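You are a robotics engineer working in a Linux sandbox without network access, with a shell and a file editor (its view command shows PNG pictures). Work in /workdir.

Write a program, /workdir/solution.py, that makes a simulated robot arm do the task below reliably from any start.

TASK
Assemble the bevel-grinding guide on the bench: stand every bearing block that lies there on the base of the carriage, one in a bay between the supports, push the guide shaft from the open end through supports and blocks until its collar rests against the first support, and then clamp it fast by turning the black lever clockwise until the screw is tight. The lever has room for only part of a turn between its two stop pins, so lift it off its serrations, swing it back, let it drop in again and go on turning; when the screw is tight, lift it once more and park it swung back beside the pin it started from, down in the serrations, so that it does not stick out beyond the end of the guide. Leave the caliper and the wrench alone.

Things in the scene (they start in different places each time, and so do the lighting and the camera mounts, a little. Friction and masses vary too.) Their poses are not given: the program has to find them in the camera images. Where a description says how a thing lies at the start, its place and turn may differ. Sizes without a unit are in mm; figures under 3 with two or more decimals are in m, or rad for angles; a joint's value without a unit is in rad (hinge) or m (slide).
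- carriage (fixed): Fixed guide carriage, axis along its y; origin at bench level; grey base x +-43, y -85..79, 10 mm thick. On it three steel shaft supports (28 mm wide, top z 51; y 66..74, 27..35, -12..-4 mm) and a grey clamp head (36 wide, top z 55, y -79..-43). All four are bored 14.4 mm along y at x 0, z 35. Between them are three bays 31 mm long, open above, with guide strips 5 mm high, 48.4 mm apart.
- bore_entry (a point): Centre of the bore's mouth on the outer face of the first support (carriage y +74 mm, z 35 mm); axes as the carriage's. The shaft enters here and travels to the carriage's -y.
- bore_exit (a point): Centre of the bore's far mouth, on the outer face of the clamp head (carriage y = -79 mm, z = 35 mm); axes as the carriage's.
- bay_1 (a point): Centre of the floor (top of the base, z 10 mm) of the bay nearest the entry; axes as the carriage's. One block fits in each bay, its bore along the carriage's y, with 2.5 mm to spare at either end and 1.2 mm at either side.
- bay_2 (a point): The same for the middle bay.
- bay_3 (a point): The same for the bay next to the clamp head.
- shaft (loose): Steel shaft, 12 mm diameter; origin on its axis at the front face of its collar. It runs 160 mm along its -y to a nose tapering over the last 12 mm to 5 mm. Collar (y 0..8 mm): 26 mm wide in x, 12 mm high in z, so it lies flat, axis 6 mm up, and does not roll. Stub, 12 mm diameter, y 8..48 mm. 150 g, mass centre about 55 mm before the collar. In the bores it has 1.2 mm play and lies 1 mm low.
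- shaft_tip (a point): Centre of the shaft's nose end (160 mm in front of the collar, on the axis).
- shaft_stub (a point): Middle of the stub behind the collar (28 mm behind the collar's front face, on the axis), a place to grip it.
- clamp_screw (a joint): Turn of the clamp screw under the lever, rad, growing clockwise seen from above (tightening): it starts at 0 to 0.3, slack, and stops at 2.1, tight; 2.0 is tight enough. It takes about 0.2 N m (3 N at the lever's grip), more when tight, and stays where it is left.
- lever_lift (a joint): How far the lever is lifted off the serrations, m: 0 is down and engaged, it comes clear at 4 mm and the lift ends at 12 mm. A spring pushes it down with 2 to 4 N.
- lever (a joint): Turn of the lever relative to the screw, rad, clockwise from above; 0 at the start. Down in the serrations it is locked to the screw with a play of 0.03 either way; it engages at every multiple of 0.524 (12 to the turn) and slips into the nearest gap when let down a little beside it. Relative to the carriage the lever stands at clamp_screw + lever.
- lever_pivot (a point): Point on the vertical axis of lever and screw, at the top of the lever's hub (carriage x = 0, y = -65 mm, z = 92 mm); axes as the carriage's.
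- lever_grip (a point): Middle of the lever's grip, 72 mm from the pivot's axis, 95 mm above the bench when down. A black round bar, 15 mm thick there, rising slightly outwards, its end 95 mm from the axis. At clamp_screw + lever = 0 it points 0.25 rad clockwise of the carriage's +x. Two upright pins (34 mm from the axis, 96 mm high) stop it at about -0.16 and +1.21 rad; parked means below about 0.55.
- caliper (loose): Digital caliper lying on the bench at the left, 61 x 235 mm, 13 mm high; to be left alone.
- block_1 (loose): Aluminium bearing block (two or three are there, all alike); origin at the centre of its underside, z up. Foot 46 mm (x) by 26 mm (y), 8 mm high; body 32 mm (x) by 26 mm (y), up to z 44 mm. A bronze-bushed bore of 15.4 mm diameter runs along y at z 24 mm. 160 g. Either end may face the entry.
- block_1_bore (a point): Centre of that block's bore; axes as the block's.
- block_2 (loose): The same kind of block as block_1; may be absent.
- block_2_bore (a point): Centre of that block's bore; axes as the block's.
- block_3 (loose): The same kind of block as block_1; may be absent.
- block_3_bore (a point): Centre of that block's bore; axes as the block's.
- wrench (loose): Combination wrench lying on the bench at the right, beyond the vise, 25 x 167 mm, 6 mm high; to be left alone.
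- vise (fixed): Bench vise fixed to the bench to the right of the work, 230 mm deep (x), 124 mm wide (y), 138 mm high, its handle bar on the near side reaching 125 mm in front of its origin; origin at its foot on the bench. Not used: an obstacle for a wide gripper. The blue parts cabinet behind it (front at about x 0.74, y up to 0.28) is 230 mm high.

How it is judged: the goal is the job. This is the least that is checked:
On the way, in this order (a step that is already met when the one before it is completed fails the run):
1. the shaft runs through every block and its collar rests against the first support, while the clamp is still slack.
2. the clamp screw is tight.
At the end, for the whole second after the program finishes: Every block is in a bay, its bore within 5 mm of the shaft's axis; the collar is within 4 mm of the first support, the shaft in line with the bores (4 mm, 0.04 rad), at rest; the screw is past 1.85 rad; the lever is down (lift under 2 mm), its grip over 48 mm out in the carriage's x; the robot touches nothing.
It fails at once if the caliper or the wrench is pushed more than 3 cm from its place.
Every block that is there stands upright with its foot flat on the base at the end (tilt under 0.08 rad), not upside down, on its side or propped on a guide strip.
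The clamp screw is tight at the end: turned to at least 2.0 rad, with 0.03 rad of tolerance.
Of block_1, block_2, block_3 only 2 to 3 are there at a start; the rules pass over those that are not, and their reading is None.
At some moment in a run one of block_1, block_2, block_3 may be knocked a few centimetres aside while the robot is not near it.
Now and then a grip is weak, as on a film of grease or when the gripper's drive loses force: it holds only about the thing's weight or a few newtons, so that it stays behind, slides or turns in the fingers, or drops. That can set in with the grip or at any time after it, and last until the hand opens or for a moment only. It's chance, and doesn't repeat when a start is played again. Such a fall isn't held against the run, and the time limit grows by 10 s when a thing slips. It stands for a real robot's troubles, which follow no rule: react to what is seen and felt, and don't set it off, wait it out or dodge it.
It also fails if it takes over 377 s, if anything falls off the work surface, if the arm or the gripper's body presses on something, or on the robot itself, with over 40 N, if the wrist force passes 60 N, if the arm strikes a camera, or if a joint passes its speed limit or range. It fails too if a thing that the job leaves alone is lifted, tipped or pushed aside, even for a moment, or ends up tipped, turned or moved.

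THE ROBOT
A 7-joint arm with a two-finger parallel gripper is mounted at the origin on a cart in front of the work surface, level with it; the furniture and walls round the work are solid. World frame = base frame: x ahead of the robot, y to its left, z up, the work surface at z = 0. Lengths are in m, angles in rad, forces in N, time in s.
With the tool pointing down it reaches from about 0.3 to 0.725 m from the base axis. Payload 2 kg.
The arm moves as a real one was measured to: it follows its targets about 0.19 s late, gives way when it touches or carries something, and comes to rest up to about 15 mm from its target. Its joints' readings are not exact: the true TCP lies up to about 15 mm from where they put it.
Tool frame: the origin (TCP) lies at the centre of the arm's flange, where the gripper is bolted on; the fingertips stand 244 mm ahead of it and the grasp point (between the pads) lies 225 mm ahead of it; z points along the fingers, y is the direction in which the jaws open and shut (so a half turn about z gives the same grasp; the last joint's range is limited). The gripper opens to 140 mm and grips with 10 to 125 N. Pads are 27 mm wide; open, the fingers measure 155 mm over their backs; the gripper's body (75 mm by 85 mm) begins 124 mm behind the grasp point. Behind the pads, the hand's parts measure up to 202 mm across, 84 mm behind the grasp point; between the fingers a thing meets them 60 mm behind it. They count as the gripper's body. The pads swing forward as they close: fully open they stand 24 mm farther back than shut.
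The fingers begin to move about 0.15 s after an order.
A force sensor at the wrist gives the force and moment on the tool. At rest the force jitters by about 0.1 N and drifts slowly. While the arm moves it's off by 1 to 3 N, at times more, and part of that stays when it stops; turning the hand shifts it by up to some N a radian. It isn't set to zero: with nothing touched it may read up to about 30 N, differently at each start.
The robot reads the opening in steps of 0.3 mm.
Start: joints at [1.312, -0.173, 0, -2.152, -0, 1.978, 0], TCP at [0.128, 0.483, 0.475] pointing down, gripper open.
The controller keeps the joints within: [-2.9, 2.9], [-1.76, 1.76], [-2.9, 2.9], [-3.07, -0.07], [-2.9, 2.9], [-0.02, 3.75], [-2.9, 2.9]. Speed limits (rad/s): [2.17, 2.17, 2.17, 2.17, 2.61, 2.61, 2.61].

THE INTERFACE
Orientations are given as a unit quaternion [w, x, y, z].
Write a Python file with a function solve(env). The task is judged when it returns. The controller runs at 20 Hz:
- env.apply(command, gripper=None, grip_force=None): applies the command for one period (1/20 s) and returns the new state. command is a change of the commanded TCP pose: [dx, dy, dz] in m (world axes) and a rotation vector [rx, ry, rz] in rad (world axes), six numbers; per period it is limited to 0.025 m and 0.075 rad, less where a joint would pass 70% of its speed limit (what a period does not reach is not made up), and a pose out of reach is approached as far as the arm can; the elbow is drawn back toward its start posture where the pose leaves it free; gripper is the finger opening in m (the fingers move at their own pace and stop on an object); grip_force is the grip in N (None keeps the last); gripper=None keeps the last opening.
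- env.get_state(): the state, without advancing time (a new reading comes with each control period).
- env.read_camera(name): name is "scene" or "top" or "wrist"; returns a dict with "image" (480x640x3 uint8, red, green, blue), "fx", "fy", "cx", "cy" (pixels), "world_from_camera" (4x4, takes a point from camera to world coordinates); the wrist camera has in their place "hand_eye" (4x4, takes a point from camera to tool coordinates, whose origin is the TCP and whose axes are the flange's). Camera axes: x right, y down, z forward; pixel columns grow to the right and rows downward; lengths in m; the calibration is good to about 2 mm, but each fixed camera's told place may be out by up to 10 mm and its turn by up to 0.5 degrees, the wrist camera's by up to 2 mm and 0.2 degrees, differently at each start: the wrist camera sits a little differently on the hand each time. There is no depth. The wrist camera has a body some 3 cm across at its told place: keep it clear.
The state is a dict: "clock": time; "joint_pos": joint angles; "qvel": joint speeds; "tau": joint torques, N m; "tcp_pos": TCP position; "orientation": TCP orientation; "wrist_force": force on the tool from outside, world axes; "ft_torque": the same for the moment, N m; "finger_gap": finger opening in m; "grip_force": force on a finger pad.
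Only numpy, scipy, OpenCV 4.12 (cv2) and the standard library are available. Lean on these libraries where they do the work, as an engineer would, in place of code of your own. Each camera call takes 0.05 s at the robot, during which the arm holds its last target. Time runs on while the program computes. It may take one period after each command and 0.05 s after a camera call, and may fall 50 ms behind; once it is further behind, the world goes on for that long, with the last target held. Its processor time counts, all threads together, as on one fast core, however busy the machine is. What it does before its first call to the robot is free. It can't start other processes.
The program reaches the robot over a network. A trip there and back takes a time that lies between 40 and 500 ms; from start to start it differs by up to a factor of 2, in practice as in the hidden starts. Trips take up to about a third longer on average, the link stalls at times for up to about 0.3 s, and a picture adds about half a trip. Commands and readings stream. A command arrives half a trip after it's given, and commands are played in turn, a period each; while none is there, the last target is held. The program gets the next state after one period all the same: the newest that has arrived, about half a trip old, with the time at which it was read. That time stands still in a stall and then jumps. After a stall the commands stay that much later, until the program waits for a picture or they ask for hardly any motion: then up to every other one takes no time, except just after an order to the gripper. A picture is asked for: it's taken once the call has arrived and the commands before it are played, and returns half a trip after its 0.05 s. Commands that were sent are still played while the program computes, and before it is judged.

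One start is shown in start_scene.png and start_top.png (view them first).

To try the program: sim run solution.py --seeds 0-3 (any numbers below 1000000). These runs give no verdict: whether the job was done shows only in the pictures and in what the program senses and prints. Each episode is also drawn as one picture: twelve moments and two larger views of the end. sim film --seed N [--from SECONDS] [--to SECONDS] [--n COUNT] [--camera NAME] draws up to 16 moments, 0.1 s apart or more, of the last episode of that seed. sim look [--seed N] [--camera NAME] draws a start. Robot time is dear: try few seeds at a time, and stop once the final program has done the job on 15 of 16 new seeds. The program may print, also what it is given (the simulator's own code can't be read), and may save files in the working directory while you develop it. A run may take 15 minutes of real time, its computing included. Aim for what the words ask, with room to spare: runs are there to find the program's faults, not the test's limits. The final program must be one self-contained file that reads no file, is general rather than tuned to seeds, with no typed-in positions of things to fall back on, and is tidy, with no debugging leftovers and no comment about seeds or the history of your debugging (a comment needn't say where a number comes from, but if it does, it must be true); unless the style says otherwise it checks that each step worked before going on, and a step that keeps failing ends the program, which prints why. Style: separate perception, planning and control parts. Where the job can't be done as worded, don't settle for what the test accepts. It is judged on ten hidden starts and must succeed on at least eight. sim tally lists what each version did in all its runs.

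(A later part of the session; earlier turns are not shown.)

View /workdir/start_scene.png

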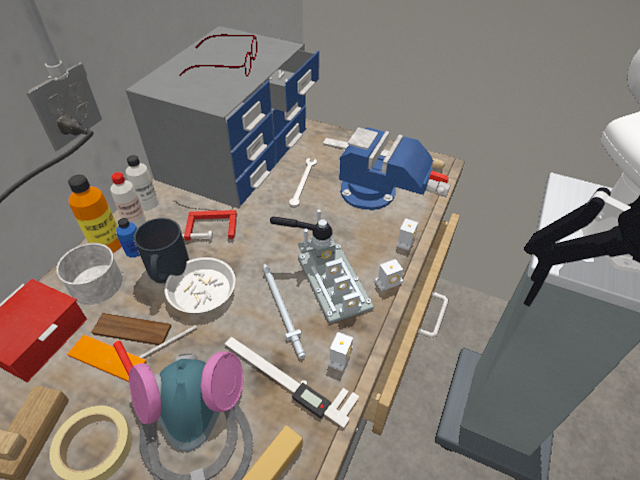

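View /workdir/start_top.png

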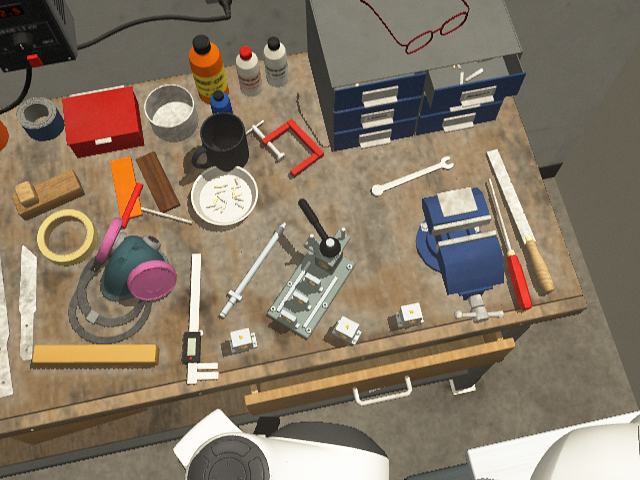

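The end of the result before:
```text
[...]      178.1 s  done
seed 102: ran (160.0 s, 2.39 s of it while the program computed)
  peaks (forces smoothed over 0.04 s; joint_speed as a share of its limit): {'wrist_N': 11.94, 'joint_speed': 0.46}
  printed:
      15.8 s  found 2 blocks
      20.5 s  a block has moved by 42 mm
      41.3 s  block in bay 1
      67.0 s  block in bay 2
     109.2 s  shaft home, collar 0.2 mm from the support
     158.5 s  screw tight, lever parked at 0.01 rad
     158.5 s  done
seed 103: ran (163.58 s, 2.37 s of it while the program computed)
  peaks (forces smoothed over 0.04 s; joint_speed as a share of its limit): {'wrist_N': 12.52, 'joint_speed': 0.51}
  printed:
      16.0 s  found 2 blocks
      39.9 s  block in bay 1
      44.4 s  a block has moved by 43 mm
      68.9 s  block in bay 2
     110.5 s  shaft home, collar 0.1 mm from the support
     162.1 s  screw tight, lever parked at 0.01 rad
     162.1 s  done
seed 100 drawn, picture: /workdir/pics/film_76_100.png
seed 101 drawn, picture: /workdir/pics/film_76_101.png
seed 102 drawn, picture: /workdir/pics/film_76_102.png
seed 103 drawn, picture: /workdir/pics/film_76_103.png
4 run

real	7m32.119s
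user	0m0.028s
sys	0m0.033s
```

```bash
cd /workdir; wc -l src/*; grep -oE '^ *(def|class) \w+' solution.py | sort | uniq -d; sim run solution.py --seeds 104-115; sim tally | tail -5
```

```text
  148 src/a_head.py
  524 src/b_perc.py
  266 src/c_plan.py
  220 src/d_ctrl.py
  518 src/e_job.py
   27 src/z_dev.py
 1703 total
    def __init__
seed 104: ran (165.38 s, 2.62 s of it while the program computed)
  peaks (forces smoothed over 0.04 s; joint_speed as a share of its limit): {'wrist_N': 12.73, 'joint_speed': 0.5}
  printed:
      15.5 s  found 2 blocks
      42.7 s  block in bay 1
      46.9 s  a block has moved by 48 mm
      69.4 s  block in bay 2
     111.5 s  shaft home, collar 0.2 mm from the support
     163.8 s  screw tight, lever parked at 0.01 rad
     163.8 s  done
seed 105: ran (206.26 s, 2.48 s of it while the program computed)
  peaks (forces smoothed over 0.04 s; joint_speed as a share of its limit): {'wrist_N': 15.46, 'joint_speed': 0.49}
  printed:
      18.5 s  found 2 blocks
      49.0 s  seating a block: the hand met something in its way
      75.2 s  block in bay 1
     102.1 s  block in bay 2
     149.2 s  shaft home, collar 0.0 mm from the support
     204.6 s  screw tight, lever parked at 0.01 rad
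     204.6 s  done
seed 106: ran (153.72 s, 2.37 s of it while the program computed)
  peaks (forces smoothed over 0.04 s; joint_speed as a share of its limit): {'wrist_N': 11.93, 'joint_speed': 0.5}
  printed:
      14.9 s  found 2 blocks
      37.8 s  block in bay 1
      41.0 s  a block has moved by 69 mm
      61.0 s  block in bay 2
     101.2 s  shaft home, collar 0.4 mm from the support
     152.2 s  screw tight, lever parked at 0.01 rad
     152.2 s  done
seed 107: ran (193.44 s, 2.44 s of it while the program computed)
  peaks (forces smoothed over 0.04 s; joint_speed as a share of its limit): {'wrist_N': 12.33, 'joint_speed': 0.51}
  printed:
      16.7 s  found 3 blocks
      45.0 s  block in bay 1
      71.3 s  block in bay 2
     100.1 s  block in bay 3
     140.1 s  shaft home, collar 0.2 mm from the support
     191.9 s  screw tight, lever parked at 0.01 rad
     191.9 s  done
seed 108: ran (178.67 s, 2.92 s of it while the program computed)
  peaks (forces smoothed over 0.04 s; joint_speed as a share of its limit): {'wrist_N': 12.08, 'joint_speed': 0.54}
  printed:
      15.9 s  found 2 blocks
      40.6 s  block in bay 1
      56.8 s  block set down for a better grip
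      82.3 s  block in bay 2
     126.8 s  shaft home, collar 0.2 mm from the support
     177.1 s  screw tight, lever parked at 0.01 rad
     177.1 s  done
seed 109: ran (203.43 s, 3.06 s of it while the program computed)
  peaks (forces smoothed over 0.04 s; joint_speed as a share of its limit): {'wrist_N': 12.47, 'joint_speed': 0.49}
  printed:
      16.7 s  found 3 blocks
      33.2 s  block set down for a better grip
      60.8 s  block in bay 1
      84.9 s  block in bay 2
     109.0 s  block in bay 3
     152.4 s  shaft home, collar 0.1 mm from the support
     201.9 s  screw tight, lever parked at 0.01 rad
     201.9 s  done
seed 110: ran (199.25 s, 4.28 s of it while the program computed)
  peaks (forces smoothed over 0.04 s; joint_speed as a share of its limit): {'wrist_N': 12.04, 'joint_speed': 0.51}
  printed:
      17.9 s  found 2 blocks
      48.4 s  block in bay 1
      74.7 s  block in bay 2
      96.8 s  inserting the shaft: it slipped in the fingers
     143.7 s  shaft home, collar 0.2 mm from the support
     197.6 s  screw tight, lever parked at 0.01 rad
     197.6 s  done
seed 111: ran (157.53 s, 2.61 s of it while the program computed)
  peaks (forces smoothed over 0.04 s; joint_speed as a share of its limit): {'wrist_N': 12.32, 'joint_speed': 0.52}
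  printed:
      15.3 s  found 2 blocks
      19.3 s  a block has moved by 51 mm
      42.1 s  block in bay 1
      64.4 s  block in bay 2
     106.0 s  shaft home, collar 0.4 mm from the support
     156.0 s  screw tight, lever parked at 0.01 rad
     156.0 s  done
seed 112: ran (185.92 s, 4.48 s of it while the program computed)
  peaks (forces smoothed over 0.04 s; joint_speed as a share of its limit): {'wrist_N': 12.59, 'joint_speed': 0.49}
  printed:
      16.0 s  found 2 blocks
      45.7 s  block in bay 1
      49.3 s  a block has moved by 57 mm
      71.1 s  block in bay 2
      88.4 s  inserting the shaft: it slipped in the fingers
     132.4 s  shaft home, collar 0.1 mm from the support
     184.3 s  screw tight, lever parked at 0.01 rad
     184.3 s  done
seed 113: ran (191.12 s, 2.71 s of it while the program computed)
  peaks (forces smoothed over 0.04 s; joint_speed as a share of its limit): {'wrist_N': 12.01, 'joint_speed': 0.49}
  printed:
      15.8 s  found 3 blocks
      43.2 s  block in bay 1
      71.6 s  block in bay 2
      96.9 s  block in bay 3
     139.4 s  shaft home, collar 0.2 mm from the support
     189.6 s  screw tight, lever parked at 0.01 rad
     189.6 s  done
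seed 114: ran (192.86 s, 2.86 s of it while the program computed)
  peaks (forces smoothed over 0.04 s; joint_speed as a share of its limit): {'wrist_N': 12.26, 'joint_speed': 0.51}
  printed:
      16.2 s  found 2 blocks
      21.4 s  a block has moved by 65 mm
      45.8 s  block in bay 1
      65.0 s  block set down for a better grip
      93.0 s  block in bay 2
     138.0 s  shaft home, collar 0.2 mm from the support
     191.2 s  screw tight, lever parked at 0.01 rad
     191.2 s  done
seed 115: ran (192.44 s, 3.15 s of it while the program computed)
  peaks (forces smoothed over 0.04 s; joint_speed as a share of its limit): {'wrist_N': 11.93, 'joint_speed': 0.53}
  printed:
      15.5 s  found 2 blocks
      32.6 s  seating a block: the block slides in the fingers
      46.4 s  seating a block: the block slides in the fingers
      70.8 s  block in bay 1
      75.8 s  a block has moved by 53 mm
      99.6 s  block in bay 2
     141.3 s  shaft home, collar 0.1 mm from the support
     190.9 s  screw tight, lever parked at 0.01 rad
     190.9 s  done
seed 104 drawn, picture: /workdir/pics/film_88_104.png
seed 105 drawn, picture: /workdir/pics/film_88_105.png
seed 106 drawn, picture: /workdir/pics/film_88_106.png
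seed 107 drawn, picture: /workdir/pics/film_88_107.png
seed 108 drawn, picture: /workdir/pics/film_88_108.png
seed 109 drawn, picture: /workdir/pics/film_88_109.png
seed 110 drawn, picture: /workdir/pics/film_88_110.png
seed 111 drawn, picture: /workdir/pics/film_88_111.png
seed 112 drawn, picture: /workdir/pics/film_88_112.png
seed 113 drawn, picture: /workdir/pics/film_88_113.png
seed 114 drawn, picture: /workdir/pics/film_88_114.png
seed 115 drawn, picture: /workdir/pics/film_88_115.png
12 run
version 9, dev.py: 4 runs, on seeds 2,6,8-9; peak wrist force 34 N, highest fall 692 mm, largest shift of a thing to be left alone 0 mm
version 10, dev.py: 6 runs, on seeds 2-3,10-13; peak wrist force 17 N, highest fall 1 mm, largest shift of a thing to be left alone 0 mm
version 11, dev.py: 4 runs, on seeds 14-17; peak wrist force 31 N, highest fall 724 mm, largest shift of a thing to be left alone 0 mm
version 12, dev.py: 2 runs, on seeds 13-14; peak wrist force 12 N, highest fall 0 mm, largest shift of a thing to be left alone 0 mm
version 13, solution.py as it stands: 16 runs, on seeds 100-115; peak wrist force 16 N, highest fall 2 mm, largest shift of a thing to be left alone 0 mm
```

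```bash
cd /workdir; python3 - <<'E'
import cv2,glob,numpy as np
T=[]
for s in range(100,116):
    im=cv2.imread(glob.glob(f'pics/film_*_{s}.png')[0])
    a=cv2.resize(im[70:205,95:230],(330,330),interpolation=cv2.INTER_CUBIC);b=cv2.resize(im[820:1050,770:1080],(445,330),interpolation=cv2.INTER_CUBIC);c=im[675:1005,200:490]
    t=np.hstack([a,b,c]);t=(255*(t/255)**.7).astype('u1');cv2.putText(t,str(s),(5,25),0,.9,(0,255,255),2);T.append(t)
for n,f in ((0,'m.png'),(8,'p.png')):cv2.imwrite(f,np.vstack([np.hstack(T[i:i+2]) for i in range(n,n+8,2)]))
E
sim film --seed 105 --from 30 --to 45 --n 12 --camera wrist
```

View /workdir/m.png

View /workdir/p.png

```text
picture: /workdir/pics/part_4_105.png
```

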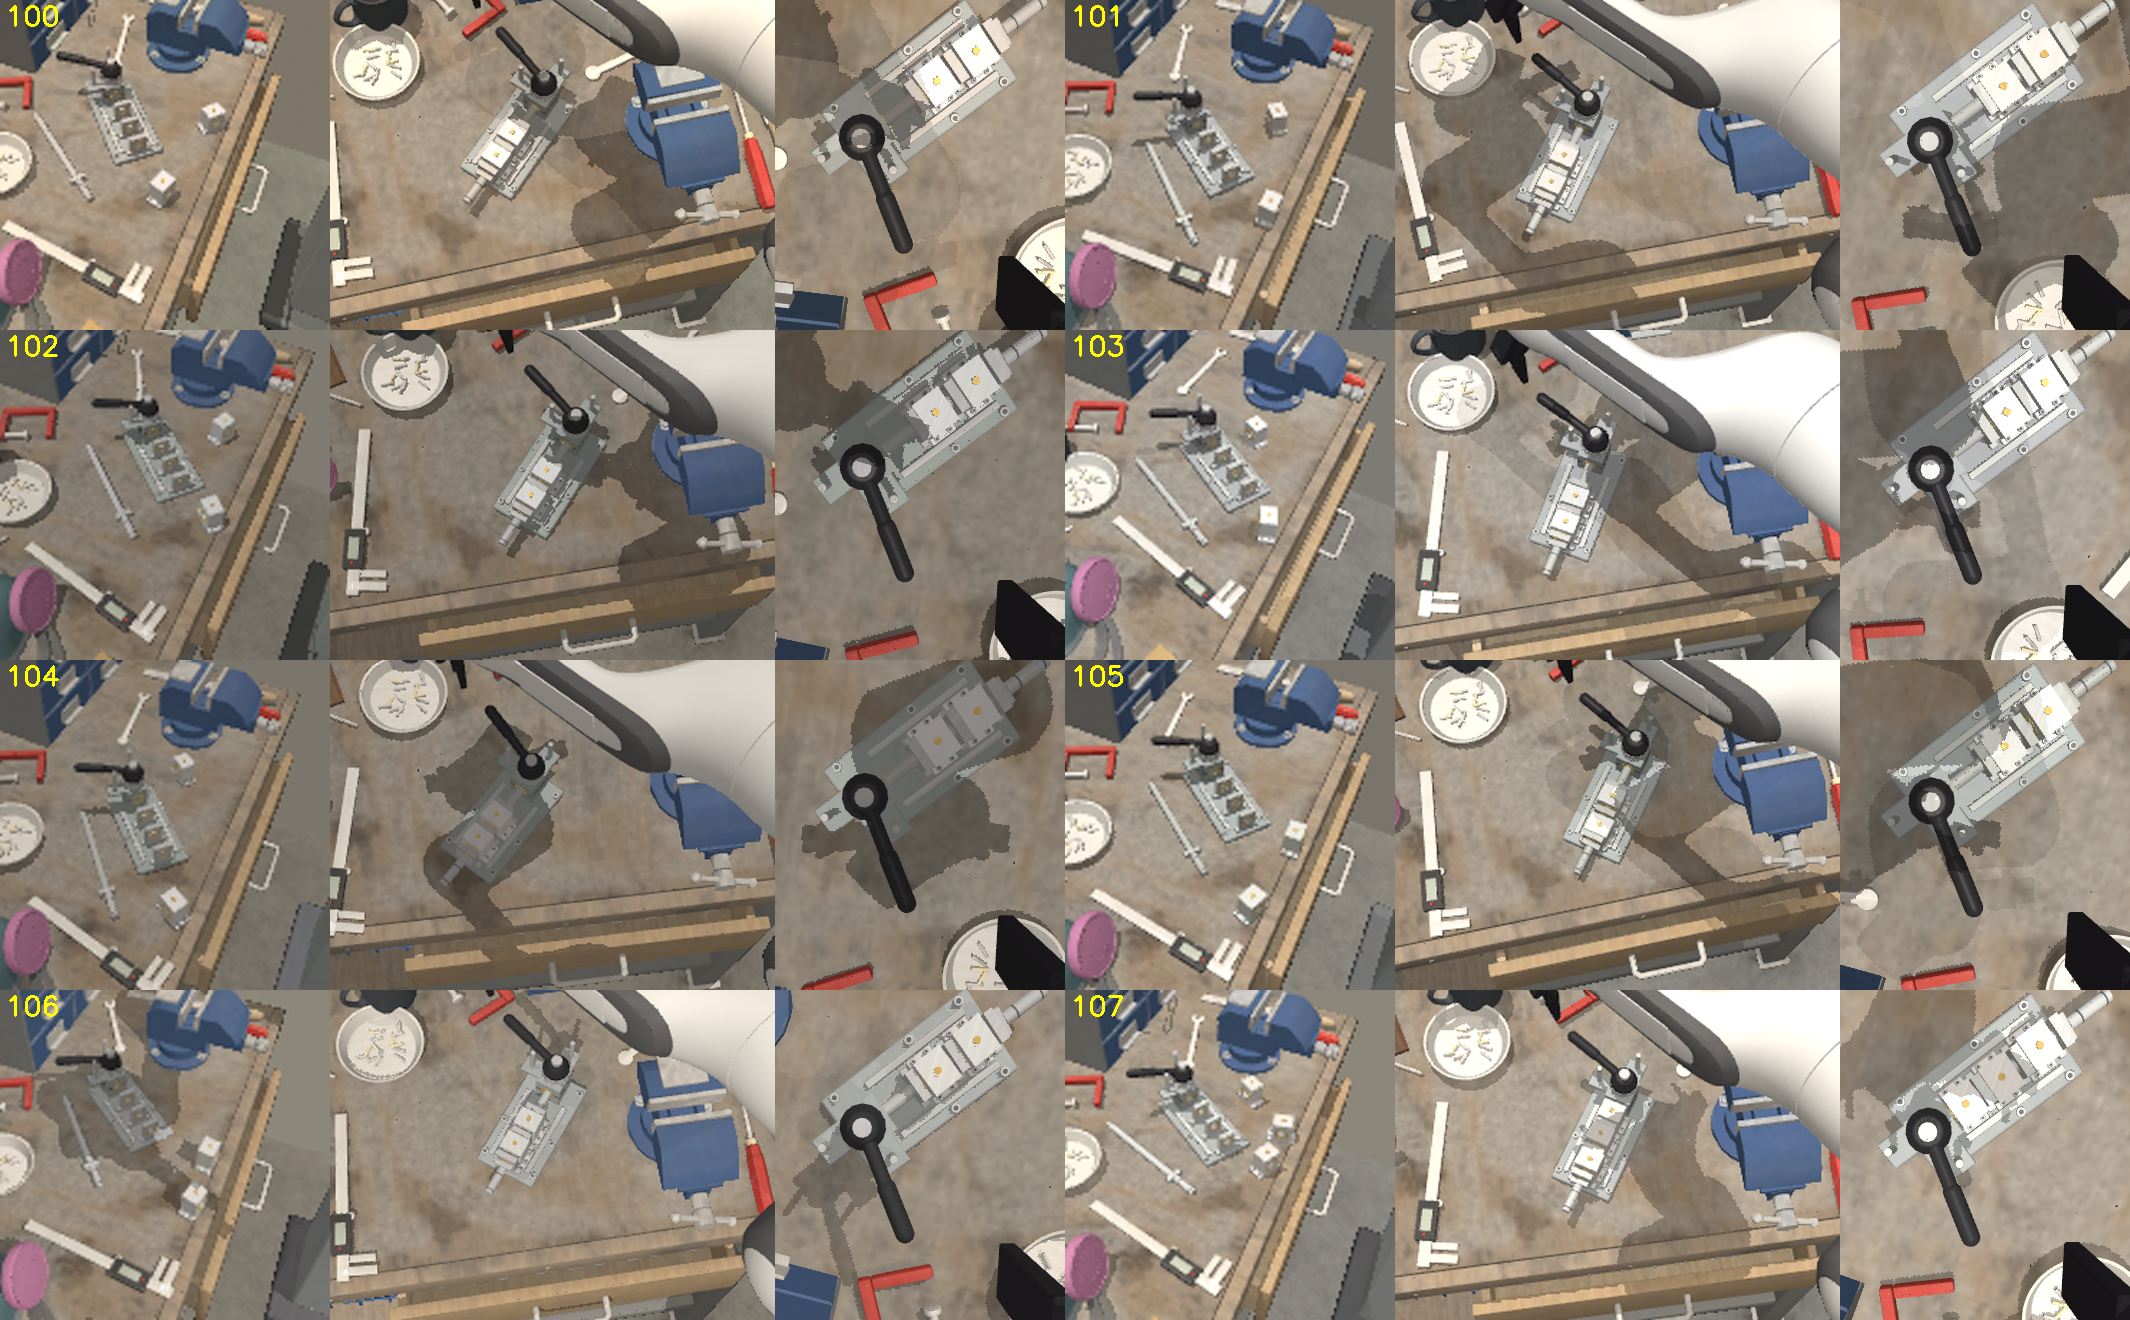

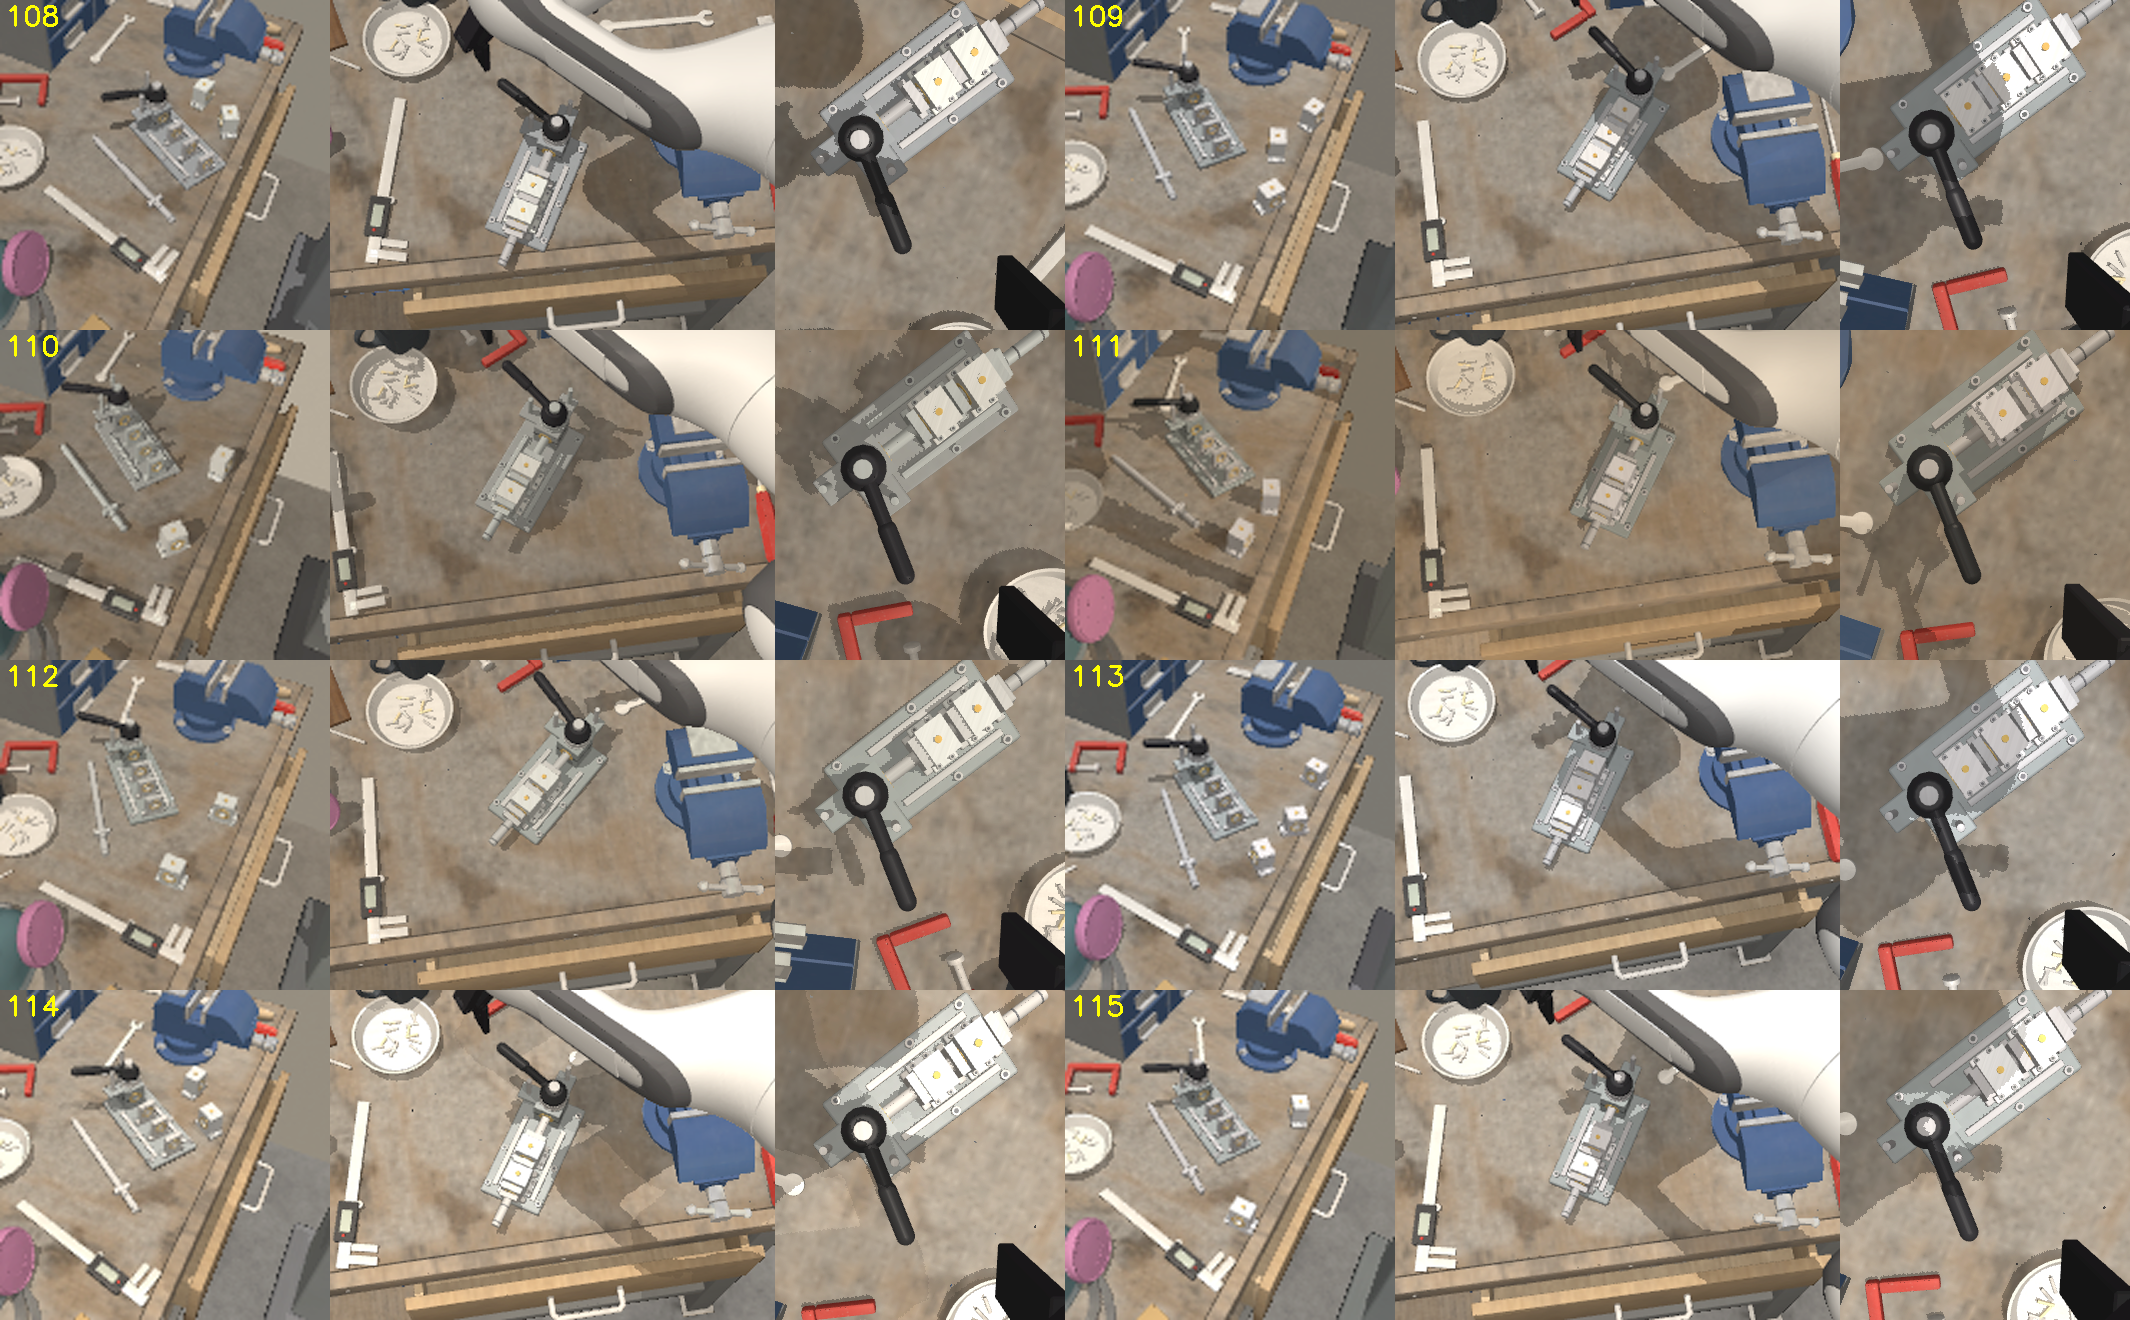

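```bash
cd /workdir && sim tally | tail -40; wc -l solution.py; grep -nE "open\(|DBG|seed" solution.py | head
```

View /workdir/pics/part_4_105.png

```text
versions 1-1: 1 runs
version 2, p1.py: 1 runs, on seeds 0; peak wrist force 1 N, highest fall 850 mm, largest shift of a thing to be left alone 0 mm
version 3, p2.py: 24 runs, on seeds 0-23; peak wrist force 0 N, highest fall 0 mm, largest shift of a thing to be left alone 0 mm
version 4, p2.py: 20 runs, on seeds 0-19; peak wrist force 0 N, highest fall 0 mm, largest shift of a thing to be left alone 0 mm
version 5, dev.py: 1 runs, on seeds 1; peak wrist force 5 N, highest fall 0 mm, largest shift of a thing to be left alone 0 mm
version 6, dev.py: 1 runs, on seeds 1; peak wrist force 12 N, highest fall 0 mm, largest shift of a thing to be left alone 0 mm
version 7, dev.py: 4 runs, on seeds 2-5; peak wrist force 13 N, highest fall 792 mm, largest shift of a thing to be left alone 0 mm
version 8, dev.py: 4 runs, on seeds 6-9; peak wrist force 11 N, highest fall 61 mm, largest shift of a thing to be left alone 0 mm
version 9, dev.py: 4 runs, on seeds 2,6,8-9; peak wrist force 34 N, highest fall 692 mm, largest shift of a thing to be left alone 0 mm
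version 10, dev.py: 6 runs, on seeds 2-3,10-13; peak wrist force 17 N, highest fall 1 mm, largest shift of a thing to be left alone 0 mm
version 11, dev.py: 4 runs, on seeds 14-17; peak wrist force 31 N, highest fall 724 mm, largest shift of a thing to be left alone 0 mm
version 12, dev.py: 2 runs, on seeds 13-14; peak wrist force 12 N, highest fall 0 mm, largest shift of a thing to be left alone 0 mm
version 13, solution.py as it stands: 16 runs, on seeds 100-115; peak wrist force 16 N, highest fall 2 mm, largest shift of a thing to be left alone 0 mm
1658 solution.py
1123:    def open(self, opening):
1127:        self.open(opening)
1202:        arm.open(opening)
1254:        arm.open(opening)
1539:        arm.open(0.0)
```

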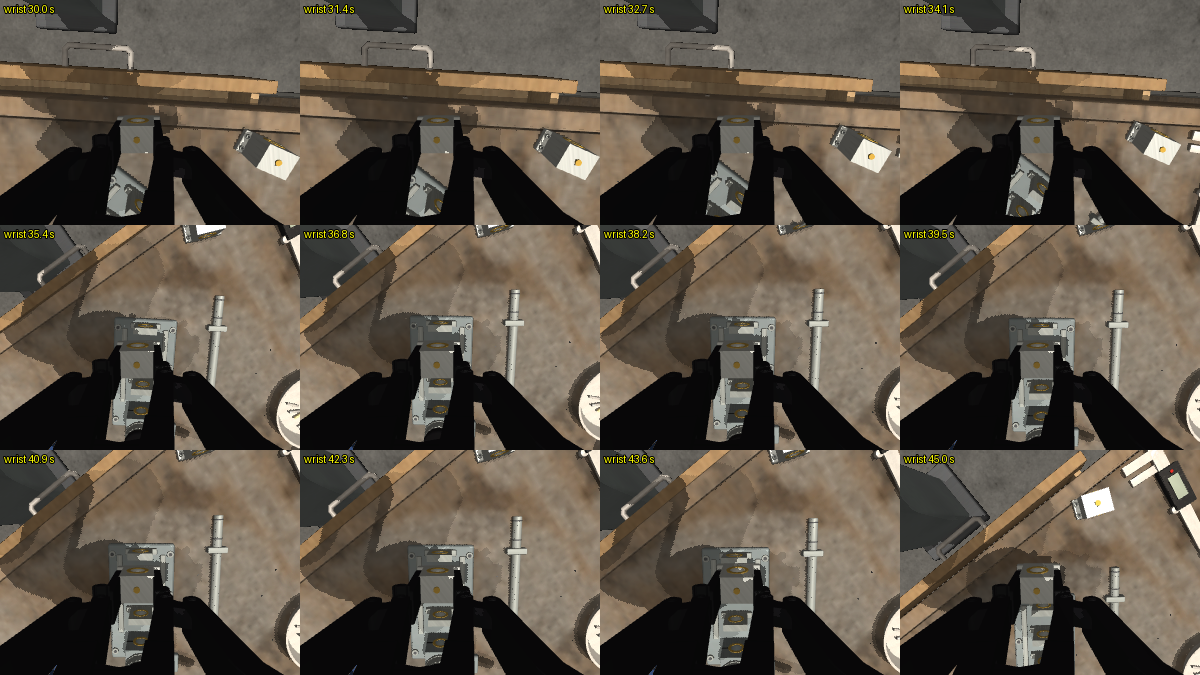

